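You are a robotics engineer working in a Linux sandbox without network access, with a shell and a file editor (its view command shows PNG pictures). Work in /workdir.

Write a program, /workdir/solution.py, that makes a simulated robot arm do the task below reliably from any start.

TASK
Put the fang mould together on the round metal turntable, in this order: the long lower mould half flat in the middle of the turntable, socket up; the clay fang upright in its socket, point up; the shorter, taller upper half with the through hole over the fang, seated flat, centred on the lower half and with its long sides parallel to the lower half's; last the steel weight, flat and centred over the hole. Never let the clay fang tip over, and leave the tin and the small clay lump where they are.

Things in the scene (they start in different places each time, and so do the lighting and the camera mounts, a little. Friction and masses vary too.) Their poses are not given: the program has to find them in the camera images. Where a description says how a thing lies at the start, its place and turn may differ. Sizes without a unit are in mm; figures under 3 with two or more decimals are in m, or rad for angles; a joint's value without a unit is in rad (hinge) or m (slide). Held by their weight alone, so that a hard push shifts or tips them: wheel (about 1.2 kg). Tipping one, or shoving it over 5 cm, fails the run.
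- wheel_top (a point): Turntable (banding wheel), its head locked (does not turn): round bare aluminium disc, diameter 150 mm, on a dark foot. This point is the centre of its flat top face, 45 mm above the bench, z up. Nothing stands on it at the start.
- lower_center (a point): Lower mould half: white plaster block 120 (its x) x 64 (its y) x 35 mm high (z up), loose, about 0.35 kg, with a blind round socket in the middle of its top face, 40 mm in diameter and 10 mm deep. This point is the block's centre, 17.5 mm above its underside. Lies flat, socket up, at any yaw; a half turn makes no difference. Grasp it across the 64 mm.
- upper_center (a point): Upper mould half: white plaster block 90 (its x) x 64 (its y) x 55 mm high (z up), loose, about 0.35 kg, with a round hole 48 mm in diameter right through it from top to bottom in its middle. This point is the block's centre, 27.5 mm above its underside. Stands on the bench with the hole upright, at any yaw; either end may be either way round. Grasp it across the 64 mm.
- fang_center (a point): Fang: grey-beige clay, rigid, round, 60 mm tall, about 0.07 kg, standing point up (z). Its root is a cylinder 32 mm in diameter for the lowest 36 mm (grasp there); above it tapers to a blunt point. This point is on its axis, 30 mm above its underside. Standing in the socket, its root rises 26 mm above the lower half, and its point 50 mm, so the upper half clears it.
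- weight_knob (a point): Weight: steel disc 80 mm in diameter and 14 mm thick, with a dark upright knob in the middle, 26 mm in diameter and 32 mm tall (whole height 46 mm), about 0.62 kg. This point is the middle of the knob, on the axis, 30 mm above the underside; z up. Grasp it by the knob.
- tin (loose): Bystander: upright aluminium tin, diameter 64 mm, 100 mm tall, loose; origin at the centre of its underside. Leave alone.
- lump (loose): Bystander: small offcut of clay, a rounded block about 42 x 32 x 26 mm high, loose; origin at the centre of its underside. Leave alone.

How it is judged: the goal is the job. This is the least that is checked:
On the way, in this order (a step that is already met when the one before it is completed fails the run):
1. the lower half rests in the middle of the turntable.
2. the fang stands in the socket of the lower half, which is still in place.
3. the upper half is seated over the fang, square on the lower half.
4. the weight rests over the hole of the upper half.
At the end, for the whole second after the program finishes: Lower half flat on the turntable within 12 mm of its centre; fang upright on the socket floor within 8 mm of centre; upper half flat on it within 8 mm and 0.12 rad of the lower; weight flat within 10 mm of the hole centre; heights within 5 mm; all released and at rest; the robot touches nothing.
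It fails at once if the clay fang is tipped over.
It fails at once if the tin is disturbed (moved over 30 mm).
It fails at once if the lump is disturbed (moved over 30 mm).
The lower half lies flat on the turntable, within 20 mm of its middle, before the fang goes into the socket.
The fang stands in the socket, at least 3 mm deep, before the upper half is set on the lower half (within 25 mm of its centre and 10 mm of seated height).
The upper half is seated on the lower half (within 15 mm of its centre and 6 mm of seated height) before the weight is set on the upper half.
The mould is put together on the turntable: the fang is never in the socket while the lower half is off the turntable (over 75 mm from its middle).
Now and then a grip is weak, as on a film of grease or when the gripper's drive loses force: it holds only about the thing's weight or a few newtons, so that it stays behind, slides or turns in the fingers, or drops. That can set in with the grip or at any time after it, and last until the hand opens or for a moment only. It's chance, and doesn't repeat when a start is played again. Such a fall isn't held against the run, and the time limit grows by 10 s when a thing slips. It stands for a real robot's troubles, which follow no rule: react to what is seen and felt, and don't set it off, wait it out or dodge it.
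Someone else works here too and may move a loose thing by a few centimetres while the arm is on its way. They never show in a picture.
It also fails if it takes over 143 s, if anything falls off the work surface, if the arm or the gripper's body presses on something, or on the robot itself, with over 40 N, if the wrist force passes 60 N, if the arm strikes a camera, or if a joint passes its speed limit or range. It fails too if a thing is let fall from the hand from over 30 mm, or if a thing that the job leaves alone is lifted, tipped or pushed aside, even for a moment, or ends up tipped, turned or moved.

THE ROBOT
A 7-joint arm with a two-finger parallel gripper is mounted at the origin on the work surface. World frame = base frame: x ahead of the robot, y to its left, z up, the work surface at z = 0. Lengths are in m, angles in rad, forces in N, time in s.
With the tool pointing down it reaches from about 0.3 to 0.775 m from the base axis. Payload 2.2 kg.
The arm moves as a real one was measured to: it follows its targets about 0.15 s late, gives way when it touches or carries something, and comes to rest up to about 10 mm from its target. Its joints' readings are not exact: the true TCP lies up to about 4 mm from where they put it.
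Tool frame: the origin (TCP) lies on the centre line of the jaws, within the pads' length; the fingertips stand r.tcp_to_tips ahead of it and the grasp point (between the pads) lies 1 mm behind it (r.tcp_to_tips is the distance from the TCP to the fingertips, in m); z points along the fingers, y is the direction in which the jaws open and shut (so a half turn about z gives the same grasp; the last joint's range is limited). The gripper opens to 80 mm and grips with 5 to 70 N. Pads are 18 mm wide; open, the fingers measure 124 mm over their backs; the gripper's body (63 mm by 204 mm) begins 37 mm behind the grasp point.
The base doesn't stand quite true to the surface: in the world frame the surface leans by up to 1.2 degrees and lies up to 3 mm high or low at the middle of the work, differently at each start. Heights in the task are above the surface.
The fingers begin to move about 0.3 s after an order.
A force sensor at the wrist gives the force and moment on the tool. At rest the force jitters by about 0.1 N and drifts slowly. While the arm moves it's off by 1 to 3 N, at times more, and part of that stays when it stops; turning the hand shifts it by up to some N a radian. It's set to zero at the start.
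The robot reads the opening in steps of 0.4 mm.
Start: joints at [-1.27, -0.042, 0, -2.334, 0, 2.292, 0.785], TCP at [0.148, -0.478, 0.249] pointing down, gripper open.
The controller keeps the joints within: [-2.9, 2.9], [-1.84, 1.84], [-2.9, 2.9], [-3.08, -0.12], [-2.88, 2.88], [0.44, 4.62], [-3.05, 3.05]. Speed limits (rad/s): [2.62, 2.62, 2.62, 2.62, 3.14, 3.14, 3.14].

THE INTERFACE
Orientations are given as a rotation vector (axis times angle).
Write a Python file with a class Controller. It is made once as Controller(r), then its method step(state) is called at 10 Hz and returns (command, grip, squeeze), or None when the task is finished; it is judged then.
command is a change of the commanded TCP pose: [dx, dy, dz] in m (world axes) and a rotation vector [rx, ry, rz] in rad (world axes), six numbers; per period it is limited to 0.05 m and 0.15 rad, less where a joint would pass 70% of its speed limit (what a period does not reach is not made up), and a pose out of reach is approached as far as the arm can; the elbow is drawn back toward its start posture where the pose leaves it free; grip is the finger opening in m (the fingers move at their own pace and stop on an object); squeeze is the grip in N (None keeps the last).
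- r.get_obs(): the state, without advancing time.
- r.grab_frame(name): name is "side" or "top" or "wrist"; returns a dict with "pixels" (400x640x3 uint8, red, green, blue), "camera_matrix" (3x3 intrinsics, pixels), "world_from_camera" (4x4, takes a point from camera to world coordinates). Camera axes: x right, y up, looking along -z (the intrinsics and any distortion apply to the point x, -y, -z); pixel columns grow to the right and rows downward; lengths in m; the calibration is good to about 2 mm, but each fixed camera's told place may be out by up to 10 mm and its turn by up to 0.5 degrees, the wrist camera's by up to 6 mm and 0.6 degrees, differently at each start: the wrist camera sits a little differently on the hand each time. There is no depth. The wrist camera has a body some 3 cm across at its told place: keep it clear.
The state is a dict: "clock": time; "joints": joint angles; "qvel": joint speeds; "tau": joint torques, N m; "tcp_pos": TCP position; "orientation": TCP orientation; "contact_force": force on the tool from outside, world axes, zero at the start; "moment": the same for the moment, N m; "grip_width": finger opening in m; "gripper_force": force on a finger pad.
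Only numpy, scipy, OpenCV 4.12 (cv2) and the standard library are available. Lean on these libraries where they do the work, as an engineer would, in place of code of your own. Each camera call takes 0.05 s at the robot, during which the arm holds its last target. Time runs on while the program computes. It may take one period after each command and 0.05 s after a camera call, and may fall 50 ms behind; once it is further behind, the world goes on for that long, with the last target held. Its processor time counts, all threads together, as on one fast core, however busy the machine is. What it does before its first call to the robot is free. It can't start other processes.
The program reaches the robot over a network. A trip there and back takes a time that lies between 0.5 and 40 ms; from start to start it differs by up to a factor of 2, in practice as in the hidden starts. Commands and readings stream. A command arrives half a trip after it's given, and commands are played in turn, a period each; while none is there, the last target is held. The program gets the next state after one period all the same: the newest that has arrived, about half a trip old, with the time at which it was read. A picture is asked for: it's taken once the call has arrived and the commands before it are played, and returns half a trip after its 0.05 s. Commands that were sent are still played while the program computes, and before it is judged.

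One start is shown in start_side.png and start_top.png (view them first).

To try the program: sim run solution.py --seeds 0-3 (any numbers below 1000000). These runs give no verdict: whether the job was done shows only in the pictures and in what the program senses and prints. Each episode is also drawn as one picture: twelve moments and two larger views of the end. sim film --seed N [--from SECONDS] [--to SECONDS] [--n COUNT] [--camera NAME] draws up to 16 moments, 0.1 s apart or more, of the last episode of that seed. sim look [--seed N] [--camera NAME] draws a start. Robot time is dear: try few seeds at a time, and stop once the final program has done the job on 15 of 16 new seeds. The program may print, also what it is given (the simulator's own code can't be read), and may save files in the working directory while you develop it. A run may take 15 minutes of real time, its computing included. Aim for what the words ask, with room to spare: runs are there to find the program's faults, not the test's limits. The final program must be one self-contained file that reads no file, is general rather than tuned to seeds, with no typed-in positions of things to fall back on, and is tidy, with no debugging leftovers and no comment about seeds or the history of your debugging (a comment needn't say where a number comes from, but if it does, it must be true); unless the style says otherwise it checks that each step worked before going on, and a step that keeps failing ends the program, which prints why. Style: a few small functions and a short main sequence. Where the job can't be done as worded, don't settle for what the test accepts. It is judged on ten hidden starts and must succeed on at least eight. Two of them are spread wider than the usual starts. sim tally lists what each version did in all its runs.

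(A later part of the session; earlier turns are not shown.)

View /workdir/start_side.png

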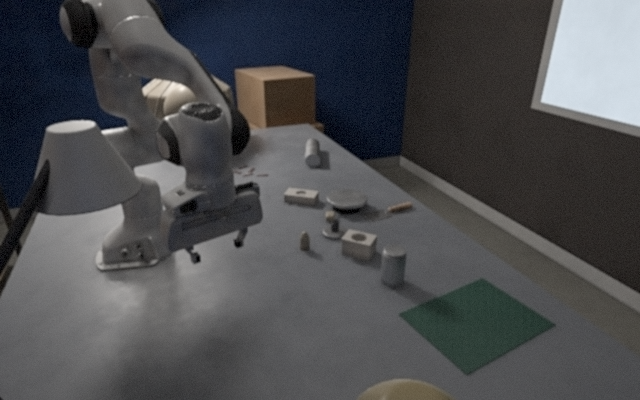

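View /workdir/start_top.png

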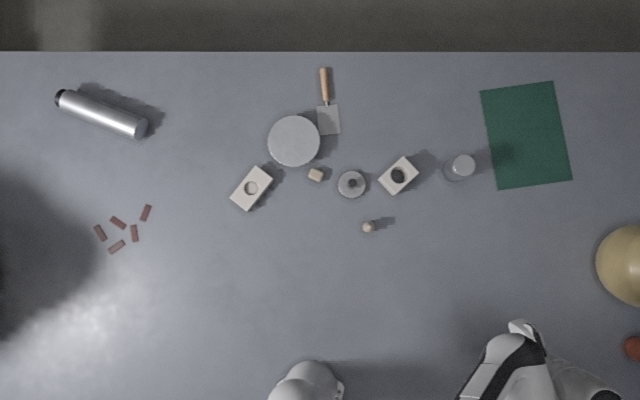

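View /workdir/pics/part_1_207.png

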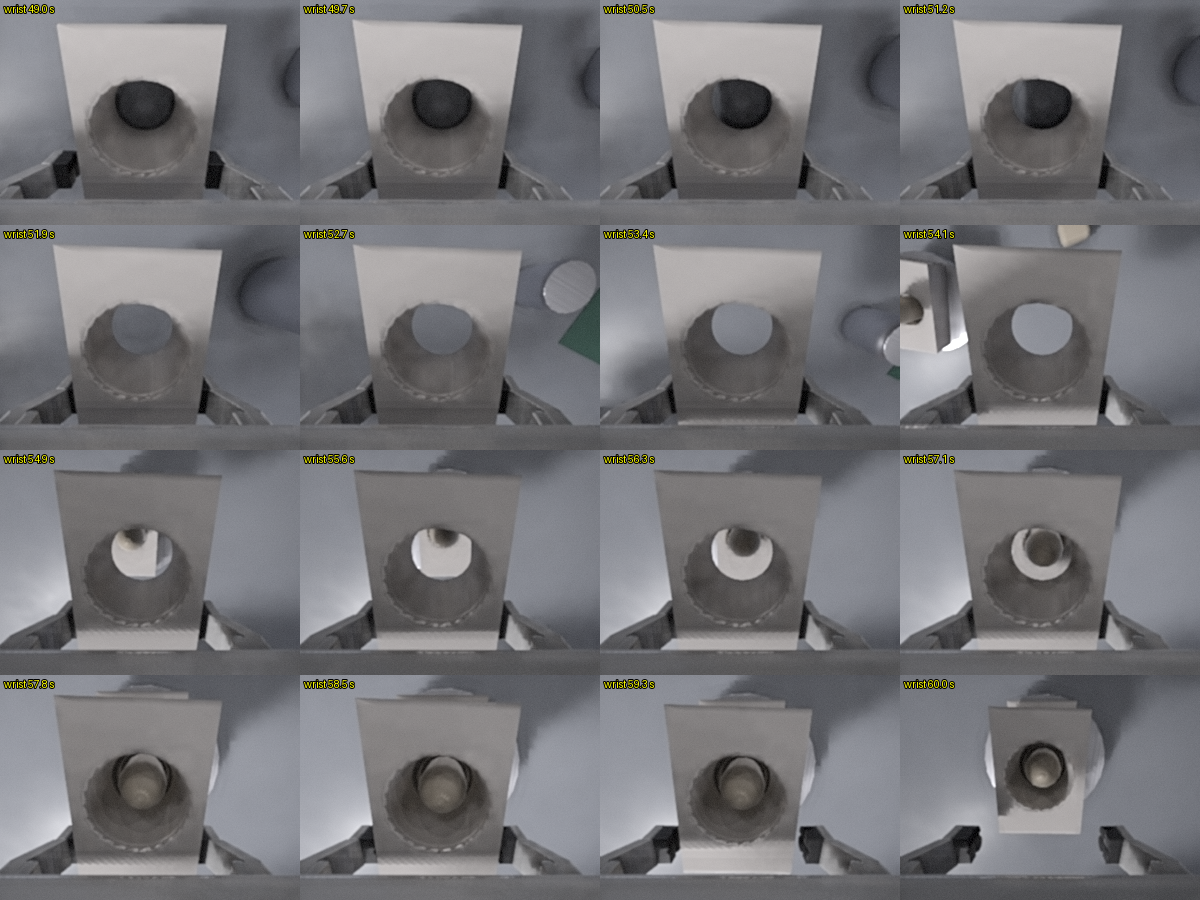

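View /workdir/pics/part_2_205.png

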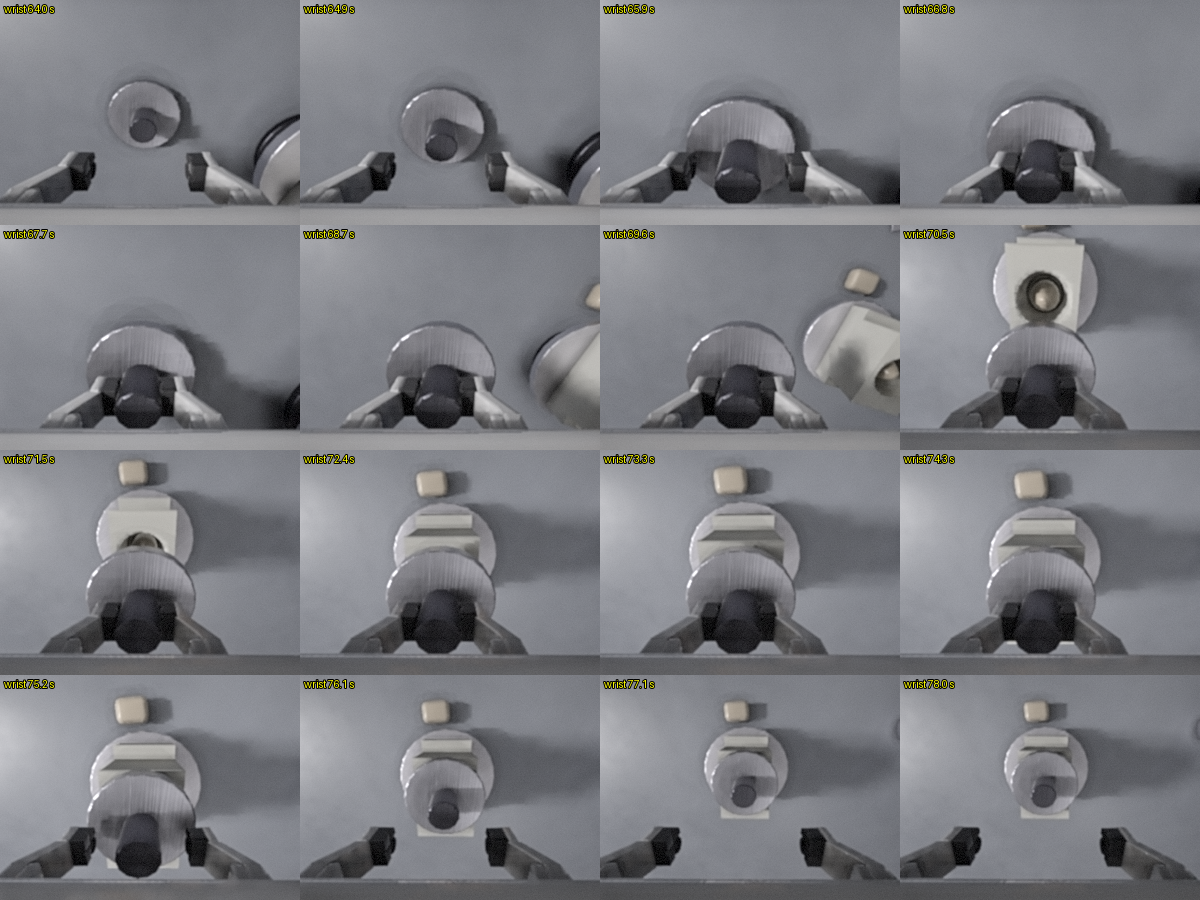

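```bash
cd /workdir; cat solution.py devtail.py > dev.py; sim run dev.py --seeds 205; sim run dev.py --seeds 207; A=$(ls data/r*.pk | tail -2 | head -1 | tail -c 8 | head -c 4);B=$(ls data/r*.pk | tail -1 | tail -c 8 | head -c 4); echo $A $B; python3 an.py fit $A 64 79; cp m.png m2.png; python3 an.py fit $B 46 62; python3 an.py log $B 54 60; python3 -c "
import cv2,numpy as np
cv2.imwrite('m.png',np.vstack([cv2.imread('m2.png'),cv2.imread('m.png')]))"
```

View /workdir/m.png

```text
seed 205: ran (77.57 s, 3.89 s of it while the program computed)
  peaks (forces smoothed over 0.04 s; joint_speed as a share of its limit): {'wrist_N': 7.97, 'joint_speed': 0.33}; upsets: ['lower was moved 21 mm at 9.7 s']
  printed:
    Setback at 11.1 s: the lower has been moved
    The lower is seated, 0.4 mm off centre.
    The fang is seated, 1.1 mm off centre.
    The upper is seated, 0.6 mm off centre.
    The weight is seated, 2.6 mm off centre.
    The mould is put together.
    data/r1799221798147537163.pk
seed 205 drawn, picture: /workdir/pics/film_89_205.png
1 run
seed 207: ran (77.6 s, 4.08 s of it while the program computed)
  peaks (forces smoothed over 0.04 s; joint_speed as a share of its limit): {'wrist_N': 8.19, 'joint_speed': 0.35}; upsets: ['lower was moved 16 mm at 8.4 s']
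  printed:
    The lower is seated, 1.3 mm off centre.
    The fang is seated, 1.4 mm off centre.
    The upper is seated, 1.6 mm off centre.
    The weight is seated, 2.6 mm off centre.
    The mould is put together.
    data/r1799221865846949925.pk
seed 207 drawn, picture: /workdir/pics/film_90_207.png
1 run
7163 9925
64.1 weight  q0.86 [519.7 163.6   0.9] yaw 0.0 pitch -0.6  [ 0.  -1.3 -0.3]
67.3 weight  q0.78 [518.9 163.7  17.8] yaw 17.3 pitch -0.7 held [-0.6  0.5  0.4]
68.5 weight  q0.73 [514.4 162.7 170.4] yaw 17.4 pitch 0.1 held [-0.1  0.1 -0.6]
70.2 weight  q0.76 [478.7 -35.1 176.4] yaw -3.7 pitch 1.2 held [-0.1 -0.   0.7]
70.2 upper   q0.79 [528.8 -38.6  83.1] yaw -4.8 pitch -0.0  [-1.2 -1.1 -0.1]
72.0 weight  q0.79 [527.5 -38.5 158.4] yaw -5.2 pitch 0.3 held [ 0.  -0.3  1.1]
76.1 weight  q0.86 [531.2 -38.6 136.8] yaw -4.9 pitch -0.0  [-0.1 -0.  -1.2]
76.1 upper   q0.97 [528.5 -38.5  82.7] yaw -4.7 pitch 0.0  [ 0.9  0.  -0.4]
48.3 upper   q0.92 [ 500.5 -318.9    6.7] yaw 34.8 pitch 0.1  [-0.4 -0.8 -0.9]
51.2 upper   q0.88 [ 500.3 -319.4   21.6] yaw 34.9 pitch 0.2 held [-0.1  0.2 -0.6]
52.4 upper   q0.85 [ 497.4 -316.8  168. ] yaw 34.9 pitch 0.5 held [-0.2 -0.1  0.1]
56.3 upper   q0.90 [427.1 136.5 140.1] yaw 17.4 pitch 0.7 held [-0.1 -0.1 -0.1]
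60.5 upper   q0.87 [429.1 137.8  86.7] yaw 17.4 pitch -0.2  [1.2 1.  0.7]
60.5 lower   q0.05 [420.2 123.   50.9] yaw 17.8 pitch 0.0  [ 1.9  0.6 -0. ]
54.0 assemble.place.carry.move z205.1 [ 27.  -67.9  -2.7] [ 1.3  2.1 -4.4] w63.5 g60 upper
54.1 assemble.place.carry.move z205.1 [ 29.1 -62.8  -2.7] [ 0.1  1.9 -2.6] w63.5 g60 upper
54.2 assemble.place.carry.move z205.2 [ 30.1 -57.   -2.7] [-2.1  2.1 -5. ] w63.5 g60 upper
54.3 assemble.place.carry.move z205.2 [ 29.8 -50.4  -2.6] [-0.9  0.5 -4.4] w63.5 g60 upper
54.4 assemble.place.carry.move z205.4 [ 28.3 -43.4  -2.5] [ 0.   2.4 -5. ] w63.5 g60 upper
54.5 assemble.place.carry.move z205.5 [ 25.6 -36.5  -2.4] [-0.2  1.5 -3.9] w63.5 g60 upper
54.6 assemble.place.carry.move z205.7 [ 21.9 -29.7  -2.2] [-0.3  1.3 -3.8] w63.5 g60 upper
54.7 assemble.place.carry.move z205.9 [ 17.3 -23.1  -2. ] [ 0.2  0.6 -4.6] w63.5 g60 upper
54.8 assemble.place.carry.move z206.1 [ 12.1 -16.8  -1.8] [ 0.   1.3 -5.5] w63.5 g60 upper
54.9 assemble.place.carry.move z206.6 [  6.7 -10.3  -1.3] [ 0.5  0.9 -4.8] w63.5 g60 upper
55.0 assemble.place.approach.descend z207.6 [ 1.8 -4.6  3.8] [-1.5  1.4 -4.8] w63.5 g60 upper
55.1 assemble.place.approach.descend z208.7 [-1.2 -1.3 12.8] [-0.7  0.7 -4.8] w63.5 g60 upper
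55.2 assemble.place.approach.descend z208.4 [-2.4 -0.4 17.1] [-0.1  0.9 -3.8] w63.5 g60 upper
55.3 assemble.place.approach.descend z205.4 [-3.3 -1.2 18.1] [-0.3  1.4 -3.1] w63.5 g60 upper
55.4 assemble.place.approach.descend z200.8 [-4.9 -2.6 17.3] [-0.9 -0.4 -4.3] w63.5 g60 upper
55.5 assemble.place.approach.descend z196.4 [-5.3 -2.6 16.3] [-0.5 -0.3 -4.8] w63.5 g60 upper
55.6 assemble.place.approach.descend z192.7 [-4.4 -1.4 15.2] [-0.2  0.1 -4.2] w63.5 g60 upper
55.7 assemble.place.approach.descend z189.1 [-3.2  0.3 13.9] [-0.1 -0.1 -4.3] w63.5 g60 upper
55.8 assemble.place.approach.descend z185.5 [-2.4  1.  12. ] [-0.4  0.4 -4.7] w63.5 g60 upper
55.9 assemble.place.approach.descend z182.4 [-1.9  0.8 10.2] [-1.4  0.6 -4.6] w63.5 g60 upper
56.0 assemble.place.approach.descend.pause z180.2 [-1.5  0.1  8. ] [-0.8 -0.1 -4.5] w63.5 g60 upper
56.1 assemble.place.approach.descend.pause z178.7 [-1.1 -0.4  6.4] [-0.7 -0.  -3.6] w63.5 g60 upper
56.2 assemble.place.approach.descend.pause z177.7 [-0.8 -0.5  5.5] [-0.5  0.6 -4.3] w63.5 g60 upper
56.3 assemble.place.descend z177.5 [-0.8 -0.4  9.3] [-0.7  0.6 -4.4] w63.5 g60 upper
56.5 assemble.place.descend z177.8 [-0.7  0.  14.6] [-0.5  0.8 -4. ] w63.5 g60 upper
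56.6 assemble.place.descend z177.3 [-0.6  0.1 19.1] [-0.5  0.3 -3.9] w63.5 g60 upper
56.7 assemble.place.descend z174.8 [-0.3  0.1 21.6] [-1.2  0.8 -3.5] w63.5 g60 upper
56.8 assemble.place.descend z170.0 [ 0.   0.  21.8] [-1.1  0.2 -3.4] w63.5 g60 upper
56.9 assemble.place.descend z164.2 [ 0.4 -0.  21. ] [-1.1  1.  -5.5] w63.5 g60 upper
57.0 assemble.place.descend z158.5 [ 0.8  0.1 20.3] [-0.4  0.8 -4. ] w63.5 g60 upper
57.1 assemble.place.descend z153.3 [ 1.2  0.3 20.1] [-0.5  0.  -4.7] w63.5 g60 upper
57.2 assemble.place.descend z148.4 [ 1.3  0.4 20.2] [-0.8  0.1 -4.4] w63.5 g60 upper
57.3 assemble.place.descend z143.5 [ 1.   0.4 19.6] [ 0.1  1.  -4.4] w63.5 g60 upper
57.4 assemble.place.descend z138.6 [ 0.5  0.2 17.4] [-0.2  0.8 -4.3] w63.5 g60 upper
57.5 assemble.place.descend z133.8 [ 0.1 -0.  14.4] [-0.5  0.7 -4.2] w63.5 g60 upper
57.6 assemble.place.descend z129.7 [ 0.1 -0.1 12.1] [ 0.7 -0.1 -4.5] w63.5 g60 upper
57.7 assemble.place.descend z126.9 [ 0.3 -0.1 11.1] [-0.7  0.4 -4.8] w63.5 g60 upper
57.8 assemble.place.descend z125.0 [ 0.4  0.  11. ] [-0.6  0.4 -4. ] w63.5 g60 upper
57.9 assemble.place.descend z123.7 [ 0.6  0.1 11.5] [-1.6  0.3 -2.1] w63.5 g60 upper
58.0 assemble.place.let_go.grip z123.7 [ 1.   0.3 11.5] [-2.3 -0.5  0.9] w63.5 g60 
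58.1 assemble.place.let_go.grip z123.6 [ 1.   0.3 11.4] [-2.8 -0.1  2.1] w63.5 g60 
58.2 assemble.place.let_go.grip z123.6 [ 1.1  0.3 11.4] [-2.3  0.3  2. ] w63.5 g60 
58.3 assemble.place.let_go.grip z123.6 [ 1.   0.3 11.4] [-2.1  0.   2.1] w63.5 g60 
58.4 assemble.place.let_go.grip z123.8 [ 1.6  0.6 11.6] [-0.6  0.8  0.5] w67.7 g0 
58.5 assemble.place.let_go.grip z124.1 [ 2.2  0.7 11.9] [-0.5  0.8  0.4] w76.7 g0 
58.6 assemble.place.let_go.grip z124.1 [ 2.3  0.6 11.9] [-0.6  0.2  0.2] w79.8 g0 
58.7 assemble.place.let_go.lift.rise.move z124.2 [ 2.4  0.6 10.8] [-0.6  0.4 -0.1] w80.1 g0 
58.8 assemble.place.let_go.lift.rise.move z124.2 [2.4 0.6 7.3] [-0.5  0.3 -0.1] w80.1 g0 
58.9 assemble.place.let_go.lift.rise.move z123.8 [1.8 0.4 1.6] [-0.5  0.   0.6] w80.1 g0 
59.0 assemble.place.let_go.lift.rise.move z122.5 [-0.2 -0.2 -6.3] [-0.7  0.2  0.3] w80.1 g0 
59.1 assemble.place.let_go.lift.rise.move z123.2 [ -0.   -0.2 -12.5] [-0.   1.  -0.5] w80.1 g0 
59.2 assemble.place.let_go.lift.rise.move z127.4 [  2.1   0.2 -14.8] [-0.1  0.9  0. ] w80.1 g0 
59.3 assemble.place.let_go.lift.rise.move z134.0 [  3.7   0.5 -13.5] [ 0.4  1.  -1. ] w80.1 g0 
59.4 assemble.place.let_go.lift.rise.move z141.5 [ 3.5  0.2 -9.5] [-0.5  0.9  0.2] w80.1 g0 
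59.5 assemble.place.let_go.lift.rise.move z148.7 [ 2.2 -0.4 -3.5] [-0.8  0.2  1.1] w80.1 g0 
59.6 assemble.place.let_go.rise.move z154.6 [ 0.7 -0.9 -0.8] [0.1 1.  0.8] w80.1 g0 
59.7 assemble.place.let_go.rise.move z158.1 [-0.6 -1.2 -6. ] [-0.4  0.9  1.3] w80.1 g0 
59.8 assemble.place.let_go.rise.move z159.4 [ -1.6  -1.4 -16.7] [-0.8  0.8 -0.7] w80.1 g0 
59.9 assemble.place.let_go.rise.move z161.7 [ -1.5  -1.2 -26.3] [-0.9  0.5 -1.1] w80.1 g0 
60.0 assemble.place.let_go.rise.move z169.1 [  0.5  -0.6 -27.7] [-0.3 -0.4 -1.2] w80.1 g0
```

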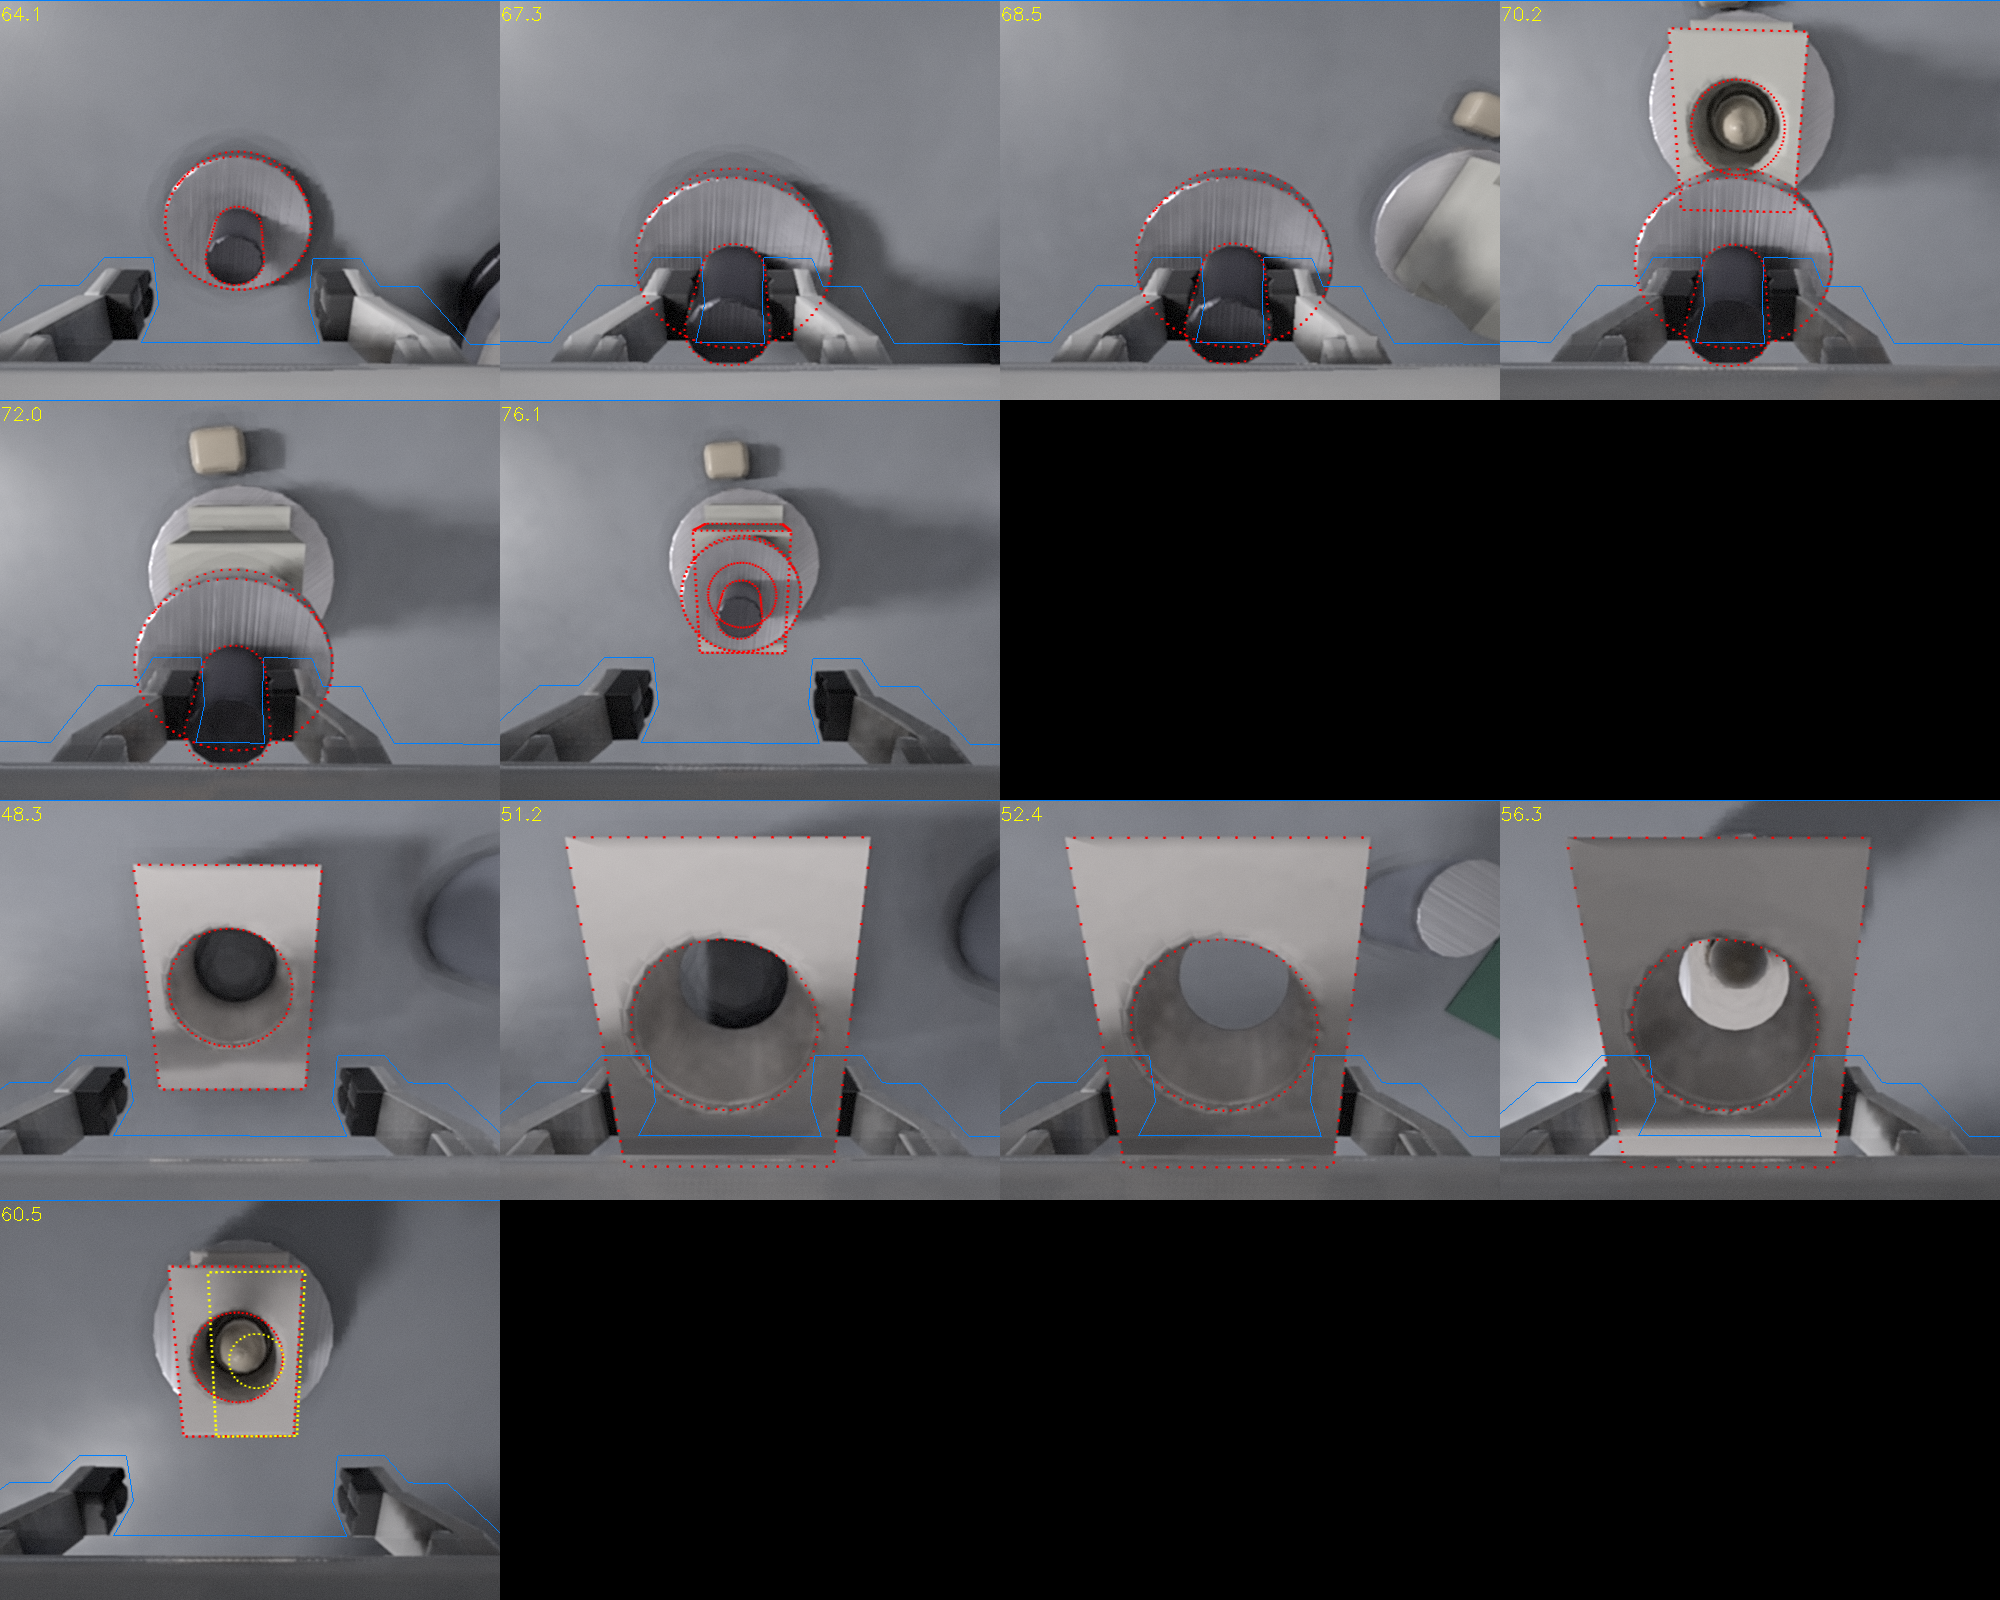

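```bash
cd /workdir && md5sum solution.py && sim run solution.py --seeds 208-211 2>&1 | tail -80
```

```text
9a59defd5d484ed39e9a9878418e4ddc  solution.py
seed 208: ran (76.35 s, 4.08 s of it while the program computed)
  peaks (forces smoothed over 0.04 s; joint_speed as a share of its limit): {'wrist_N': 7.85, 'joint_speed': 0.26}
  printed:
    The lower is seated, 0.5 mm off centre.
    The fang is seated, 1.1 mm off centre.
    The upper is seated, 0.1 mm off centre.
    The weight is seated, 2.1 mm off centre.
    The mould is put together.
seed 209: ran (93.87 s, 4.72 s of it while the program computed)
  peaks (forces smoothed over 0.04 s; joint_speed as a share of its limit): {'wrist_N': 8.24, 'joint_speed': 0.25}
  printed:
    Setback at 16.1 s: the grip on the lower is weak
    The lower is seated, 1.1 mm off centre.
    The fang is seated, 4.6 mm off centre.
    The upper is seated, 0.9 mm off centre.
    The weight is seated, 2.1 mm off centre.
    The mould is put together.
seed 210: ran (82.49 s, 3.91 s of it while the program computed)
  peaks (forces smoothed over 0.04 s; joint_speed as a share of its limit): {'wrist_N': 8.32, 'joint_speed': 0.33}; upsets: ['lower was moved 23 mm at 11.3 s']
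  printed:
    Setback at 12.7 s: the lower has been moved
    The lower is seated, 3.1 mm off centre.
    The fang is seated, 1.0 mm off centre.
    The upper is seated, 1.8 mm off centre.
    The weight is seated, 0.6 mm off centre.
    The mould is put together.
seed 211: ran (78.8 s, 3.91 s of it while the program computed)
  peaks (forces smoothed over 0.04 s; joint_speed as a share of its limit): {'wrist_N': 7.18, 'joint_speed': 0.26}; upsets: ['lower was moved 22 mm at 9.6 s']
  printed:
    Setback at 10.8 s: the lower has been moved
    The lower is seated, 0.4 mm off centre.
    The fang is seated, 2.1 mm off centre.
    The upper is seated, 0.5 mm off centre.
    The weight is seated, 2.8 mm off centre.
    The mould is put together.
seed 208 drawn, picture: /workdir/pics/film_94_208.png
seed 209 drawn, picture: /workdir/pics/film_94_209.png
seed 210 drawn, picture: /workdir/pics/film_94_210.png
seed 211 drawn, picture: /workdir/pics/film_94_211.png
4 run
```

```bash
cd /workdir && sim run solution.py --seeds 212-215 2>&1 | tail -80
```

```text
seed 212: ran (73.87 s, 4.18 s of it while the program computed)
  peaks (forces smoothed over 0.04 s; joint_speed as a share of its limit): {'wrist_N': 7.18, 'joint_speed': 0.29}
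  printed:
    The lower is seated, 0.7 mm off centre.
    The fang is seated, 2.7 mm off centre.
    The upper is seated, 1.5 mm off centre.
    The weight is seated, 2.1 mm off centre.
    The mould is put together.
seed 213: ran (88.07 s, 4.74 s of it while the program computed)
  peaks (forces smoothed over 0.04 s; joint_speed as a share of its limit): {'wrist_N': 8.16, 'joint_speed': 0.35}
  printed:
    The lower is seated, 1.8 mm off centre.
    The fang is seated, 0.5 mm off centre.
    Setback at 47.7 s: the grip on the upper is weak
    The upper is seated, 0.8 mm off centre.
    The weight is seated, 1.1 mm off centre.
    The mould is put together.
seed 214: ran (77.43 s, 3.96 s of it while the program computed)
  peaks (forces smoothed over 0.04 s; joint_speed as a share of its limit): {'wrist_N': 7.49, 'joint_speed': 0.27}; upsets: ['lower was moved 24 mm at 8.3 s']
  printed:
    The lower is seated, 2.7 mm off centre.
    The fang is seated, 0.6 mm off centre.
    The upper is seated, 1.1 mm off centre.
    The weight is seated, 1.4 mm off centre.
    The mould is put together.
seed 215: ran (74.86 s, 3.78 s of it while the program computed)
  peaks (forces smoothed over 0.04 s; joint_speed as a share of its limit): {'wrist_N': 6.56, 'joint_speed': 0.35}; upsets: ['lower was moved 25 mm at 7.5 s']
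  printed:
    The lower is seated, 2.6 mm off centre.
    The fang is seated, 1.0 mm off centre.
    The upper is seated, 0.7 mm off centre.
    The weight is seated, 2.4 mm off centre.
    The mould is put together.
seed 212 drawn, picture: /workdir/pics/film_98_212.png
seed 213 drawn, picture: /workdir/pics/film_98_213.png
seed 214 drawn, picture: /workdir/pics/film_98_214.png
seed 215 drawn, picture: /workdir/pics/film_98_215.png
4 run
```

```bash
cd /workdir && python3 -c "
import cv2,glob,numpy as np
ims=[]
for s in range(208,216):
    f=sorted(glob.glob(f'pics/film_*_{s}.png'))[-1]
    ims.append(cv2.imread(f)[675:])
print(ims[0].shape)
cv2.imwrite('e1.png',np.vstack(ims[:4]));cv2.imwrite('e2.png',np.vstack(ims[4:]))
"; sim tally | tail -40; md5sum solution.py
```

View /workdir/e1.png

View /workdir/e2.png

```text
(450, 1200, 3)
version 1, probe.py: 60 runs, on seeds 0-19,100-139; peak wrist force 0 N, highest fall 0 mm, largest shift of a thing to be left alone 0 mm
version 2, collect.py: 3 runs, on seeds 0-2; peak wrist force 2 N, highest fall 0 mm, largest shift of a thing to be left alone 0 mm
version 3, dev.py: 2 runs, on seeds 0-1; peak wrist force 8 N, highest fall 1 mm, largest shift of a thing to be left alone 0 mm
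version 4, dev.py: 4 runs, on seeds 2-5; peak wrist force 9 N, highest fall 0 mm, largest shift of a thing to be left alone 0 mm
version 5, dev.py: 6 runs, on seeds 5-10; peak wrist force 9 N, highest fall 0 mm, largest shift of a thing to be left alone 0 mm
version 6, dev.py: 1 runs, on seeds 8; peak wrist force 8 N, highest fall 0 mm, largest shift of a thing to be left alone 0 mm
version 7, injA.py: 1 runs, on seeds 11; peak wrist force 6 N, highest fall 115 mm, largest shift of a thing to be left alone 0 mm
version 8, injB.py: 1 runs, on seeds 12; peak wrist force 16 N, highest fall 87 mm, largest shift of a thing to be left alone 0 mm
version 9, injB.py: 1 runs, on seeds 12; peak wrist force 5 N, highest fall 66 mm, largest shift of a thing to be left alone 0 mm
version 10, injC.py: 1 runs, on seeds 13; peak wrist force 8 N, highest fall 20 mm, largest shift of a thing to be left alone 0 mm
version 11, solution.py as it stands: 16 runs, on seeds 200-215; peak wrist force 8 N, highest fall 0 mm, largest shift of a thing to be left alone 0 mm
version 12, dev.py: 2 runs, on seeds 205,207; peak wrist force 8 N, highest fall 0 mm, largest shift of a thing to be left alone 0 mm
9a59defd5d484ed39e9a9878418e4ddc  solution.py
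```

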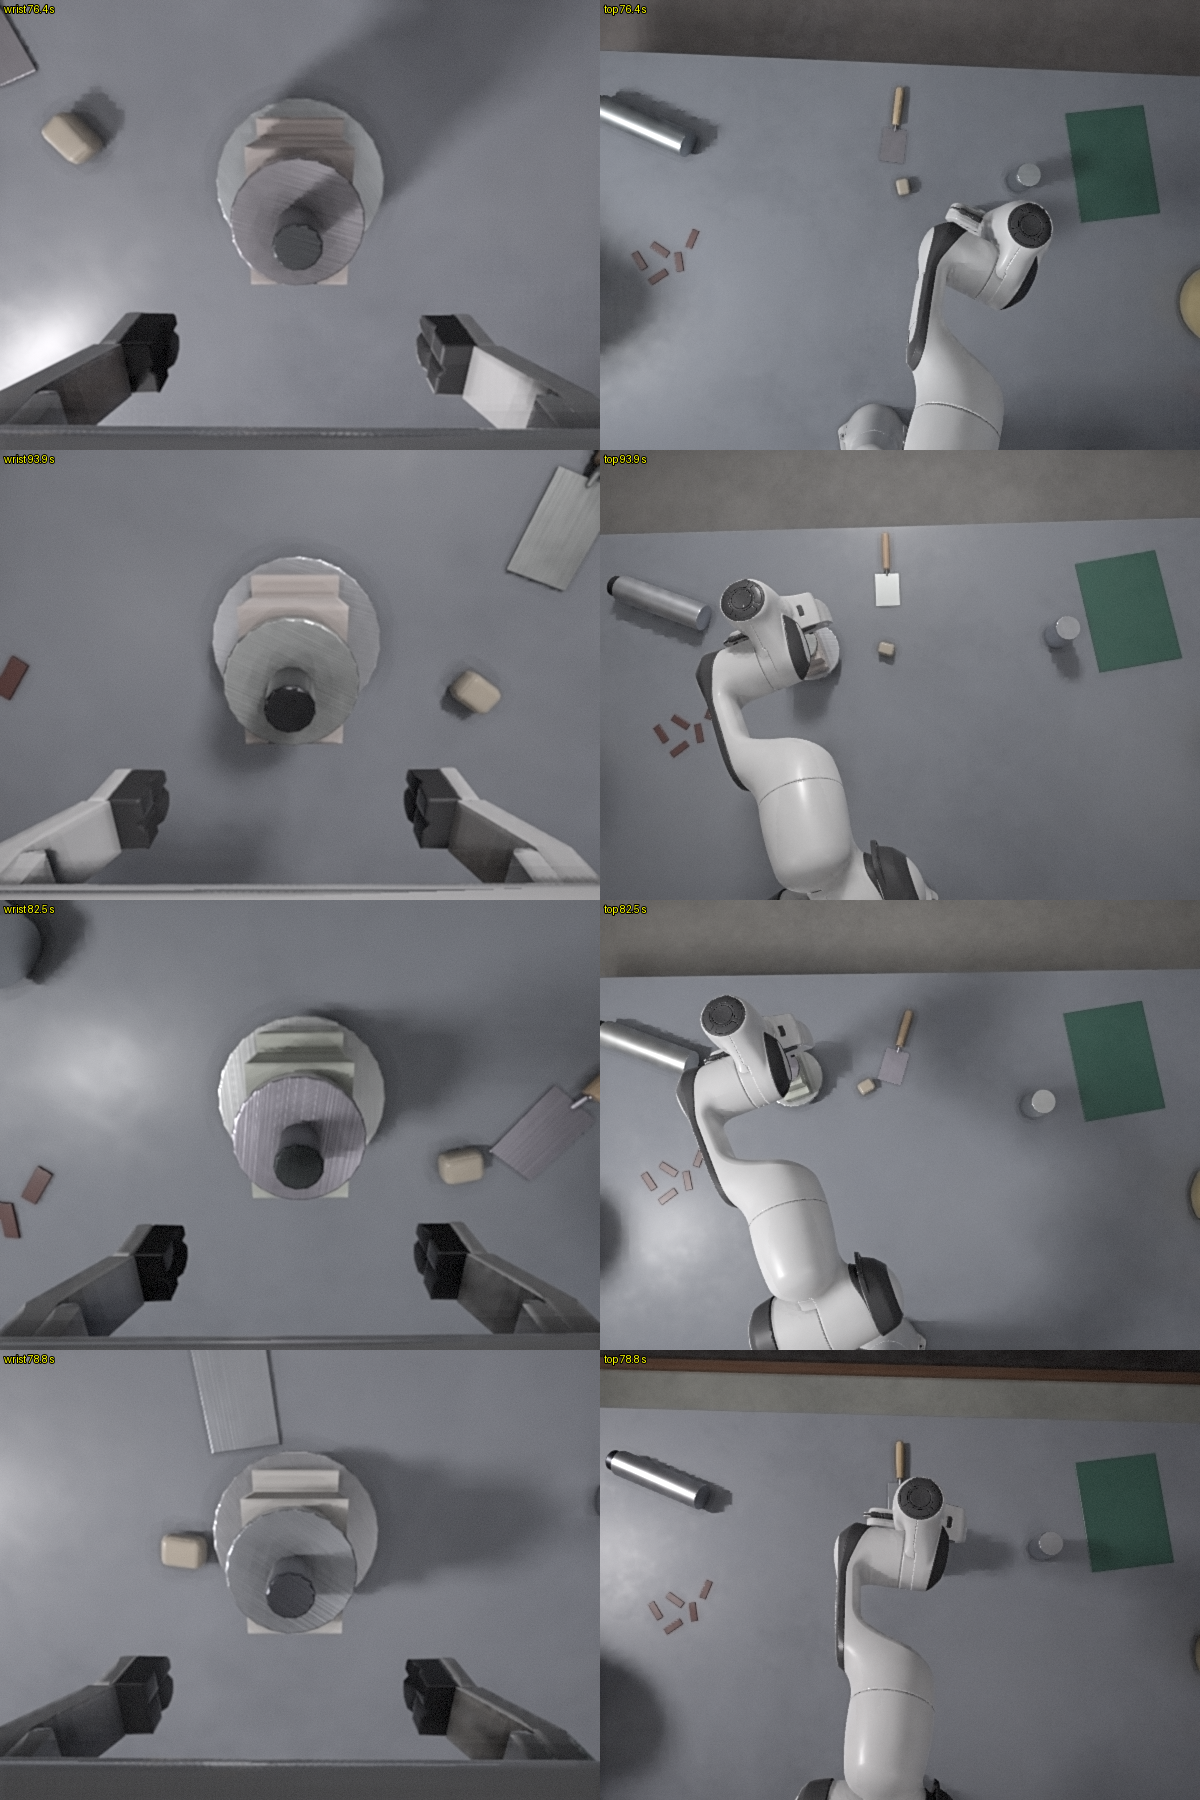

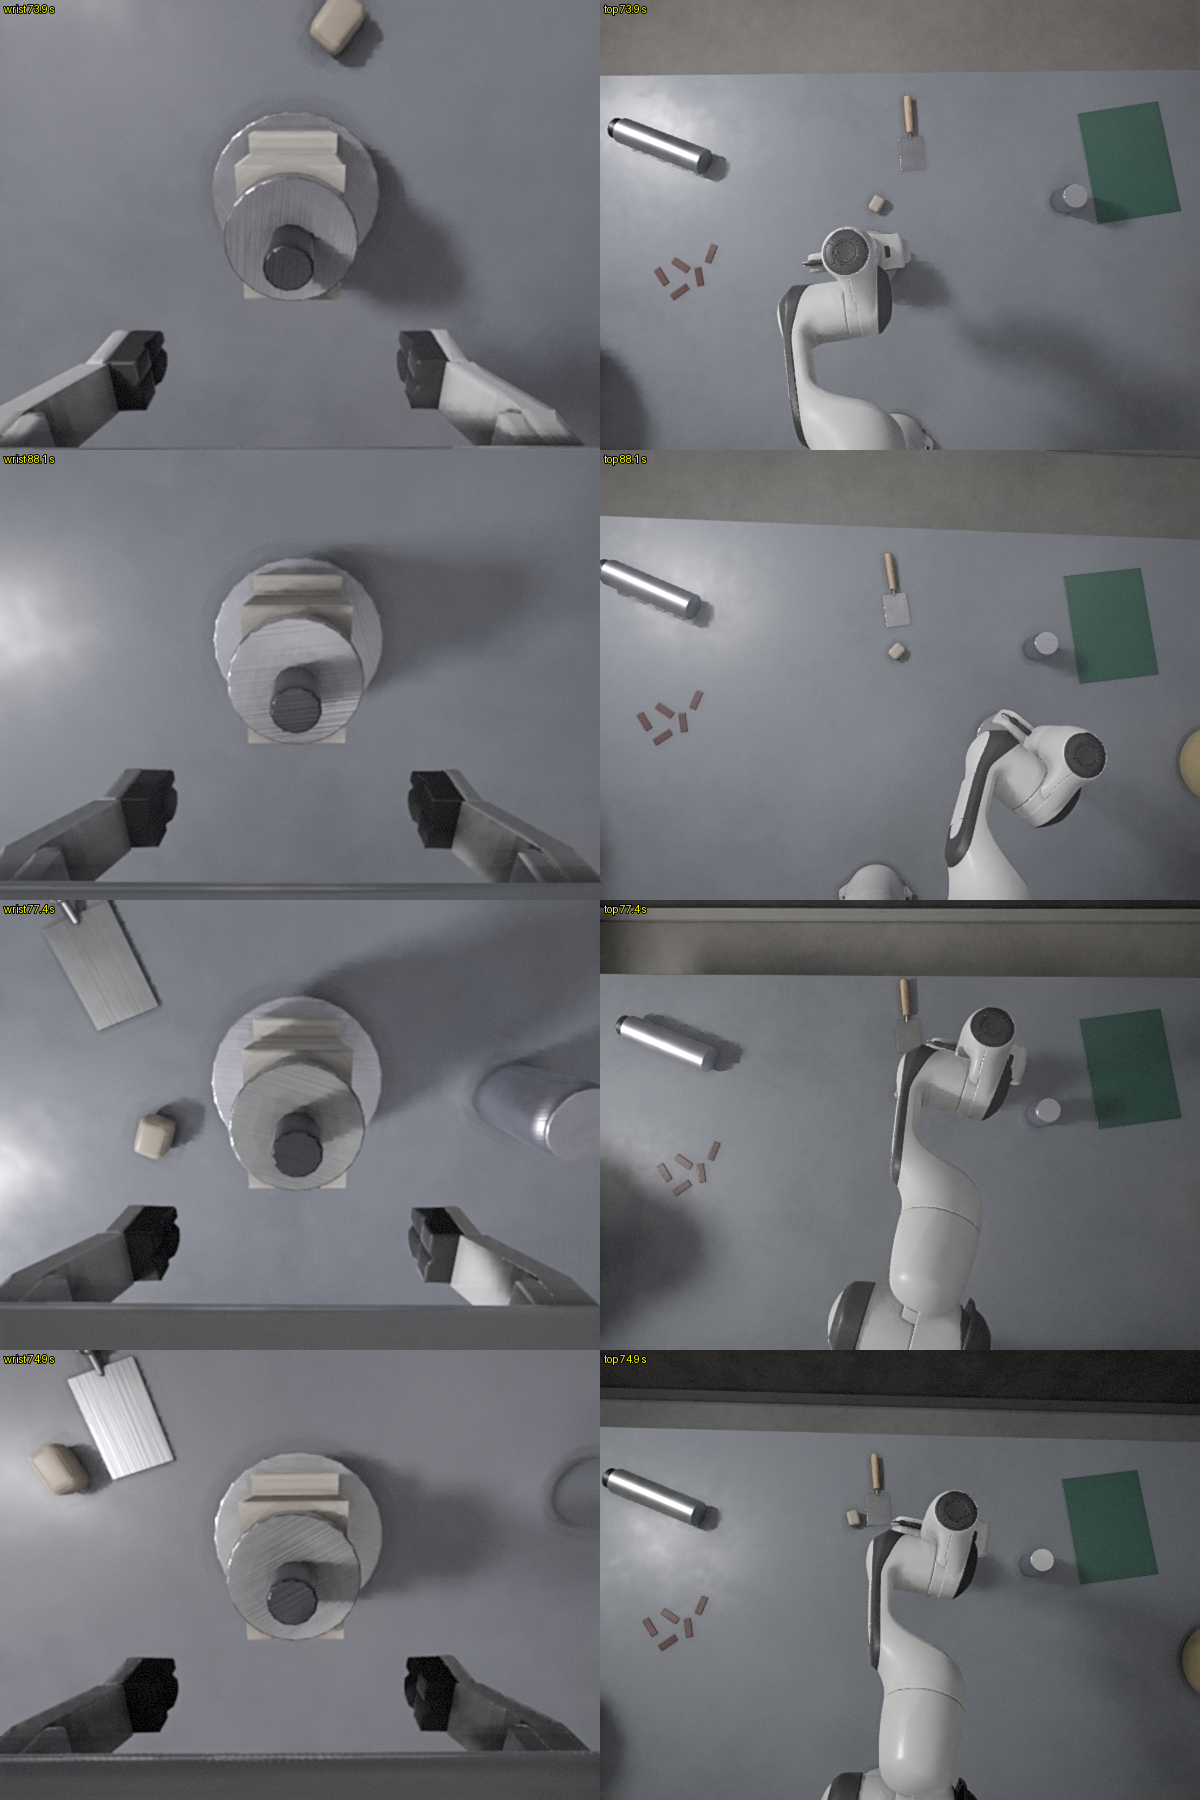

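```bash
cd /workdir && sim film --seed 209 --from 44 --to 59 --n 12 --camera wrist; grep -n "def check" -A45 solution.py
```

```text
picture: /workdir/pics/part_3_209.png
622:    def check_grip(self, name):
623-        self.look_in_hand(*self.arm.picture())
624-        slid = self.gripped[2, 3] - self.in_hand[2, 3] > 0.005 or abs(pitch_of(self.in_hand)) > 0.1
625-        if slid or self.arm.state["gripper_force"] < PARTS[name].squeeze / 2:
626-            raise Setback(f"the grip on the {name} is weak")
627-
628-    def carry(self, name, yaw):
629-        """Take the held part over its seat. Stop short to check the base, unless the part would hide it."""
630-        arm, base, height = self.arm, PARTS[name].base, self.carry_height(name)
631-        speed = 0.22 if name == "fang" else 0.3
632-        if base in PARTS and self.in_hand[0, 3] < 0.012:
633-            short = (0.025 if name == "fang" else 0.045) * np.array([np.cos(yaw), np.sin(yaw)])
634-            yield from arm.move(np.r_[self.seat_point(name, yaw)[:2] - short, height, yaw, 0], speed)
635-            yield from arm.pause()
636-            self.look(base)
637-            self.insist_on(base, slack=0.003)
638-            speed = 0.15
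639-        goal = self.seat_point(name, yaw)
640-        yield from arm.move(np.r_[goal[:2], height, goal[3:]], speed)
641-
642-    def place(self, name):
643-        arm, part, yaw = self.arm, PARTS[name], self.plan_seat(name)
644-        yield from self.carry(name, yaw)
645-        yield from self.approach(self.seat_point(name, yaw) + UP * part.entry, 0.1)
646-        if name == "fang":
647-            self.look(part.base)
648-        else:
649-            self.look_in_hand(*arm.picture())
650-        goal = self.seat_point(name, yaw)
651-        if np.linalg.norm((goal - arm.goal)[:2]) > 0.004 or abs(goal[4] - arm.goal[4]) > 0.06:
652-            yield from arm.move(goal + UP * part.entry, 0.05)
653-        yield from arm.descend(goal - UP * 0.012, 0.05, part.touch, creep=0.025 if name == "fang" else 0.018)
654-        high = arm.state["tcp_pos"][2] - goal[2]
655-        if high > (0.0065 if name == "fang" else 0.012):
656-            raise Setback(f"the {name} came to rest {high * 1000:.0f} mm above its seat")
657-        self.at[name] = pose(self.at[part.base][:3, 3] + [0, 0, part.seat], yaw)
658-        yield from self.let_go(part.opening)
659-
660-    def let_go(self, opening):
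661-        arm = self.arm
662-        arm.load = None
663-        arm.kick[2] += 0.003
664-        yield from arm.grip(opening)
665-        yield from arm.lift(0.04)
666-        yield from arm.rise(max(HOVER, arm.goal[2] + 0.04))
667-        arm.opening = OPEN
--
669:    def check(self, name):
670-        """See, with the hand clear of it, that a part and its base are seated."""
671-        base = PARTS[name].base
672-        yield from self.arm.pause()
673-        # The picture shows a round part's height poorly, and it was felt on landing.
674-        view = self.look(name, depth=0.01 if name in BLOCKS else 0.001)
675-        self.refresh(view, base, self.at[base][2, 3])
676-        if base in PARTS:
677-            self.insist_on(base, slack=0.003)
678-        self.insist_on(name)
679-        self.seated.add(name)
680-        off = np.linalg.norm((self.at[name] - self.at[base])[:2, 3])
681-        print(f"The {name} is seated, {off * 1000:.1f} mm off centre.")
682-
683-    def fault(self, name, slack=0.0):
684-        """What is wrong with how a part was last seen on its base, or None."""
685-        part = PARTS[name]
686-        lie = between(self.at[part.base], self.at[name])
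687-        off, high = np.linalg.norm(lie[:2, 3]), lie[2, 3] - part.seat
688-        askew = abs(wrap(yaw_of(lie), np.pi)) if name == "upper" else 0
689-        if off > part.tolerance + slack or high > 0.007 or askew > 0.07:
690-            return f"the {name} is {off * 1000:.0f} mm off centre, {high * 1000:.0f} mm high, {askew:.2f} rad askew"
691-        return None
692-
693-    def insist_on(self, name, slack=0.0):
694-        if fault := self.fault(name, slack):
695-            self.seated.discard(name)
696-            raise Setback(fault)
697-
698-    # ------------------------------------------------------------ recovery
699-
700-    def put_back(self, name):
701-        """Set the held part down where it was picked up."""
702-        arm, spot = self.arm, self.picked_from
703-        if np.linalg.norm((spot - arm.goal)[:2]) > 0.01:
704-            yield from arm.lift(0.02)
705-            yield from arm.rise(self.carry_height(name))
706-            yield from arm.move(np.r_[spot[:2], arm.goal[2], spot[3:]])
707-        rest = np.r_[spot[:2], self.at[name][2, 3] - self.in_hand[2, 3], spot[3:]]
708-        yield from arm.descend(rest + UP * 0.012, 0.12, BUMP)
709-        yield from arm.descend(rest - UP * 0.01, 0.03, PARTS[name].touch, creep=0.015)
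710-
711-    def recover(self, why):
712-        """Empty the hand, raise it, and find what was lost: first from the wrist, then from the top camera."""
713-        arm, lost = self.arm, [why] if isinstance(why, Lost) else []
714-        if arm.load:
```

View /workdir/pics/part_3_209.png

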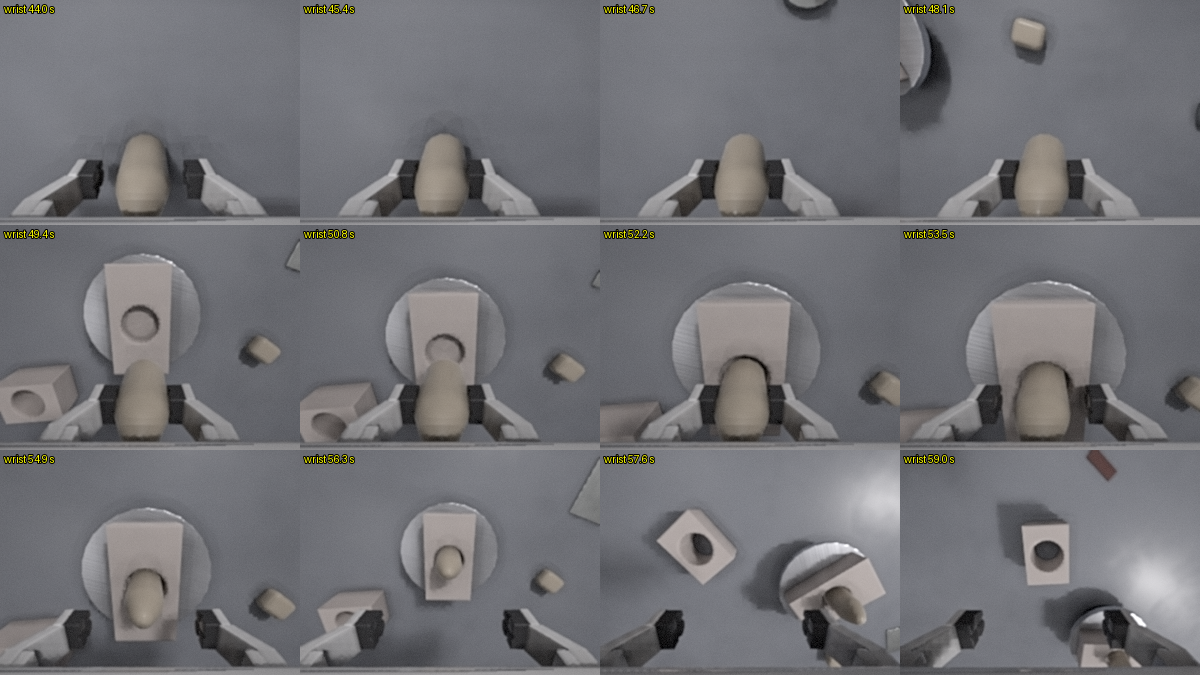

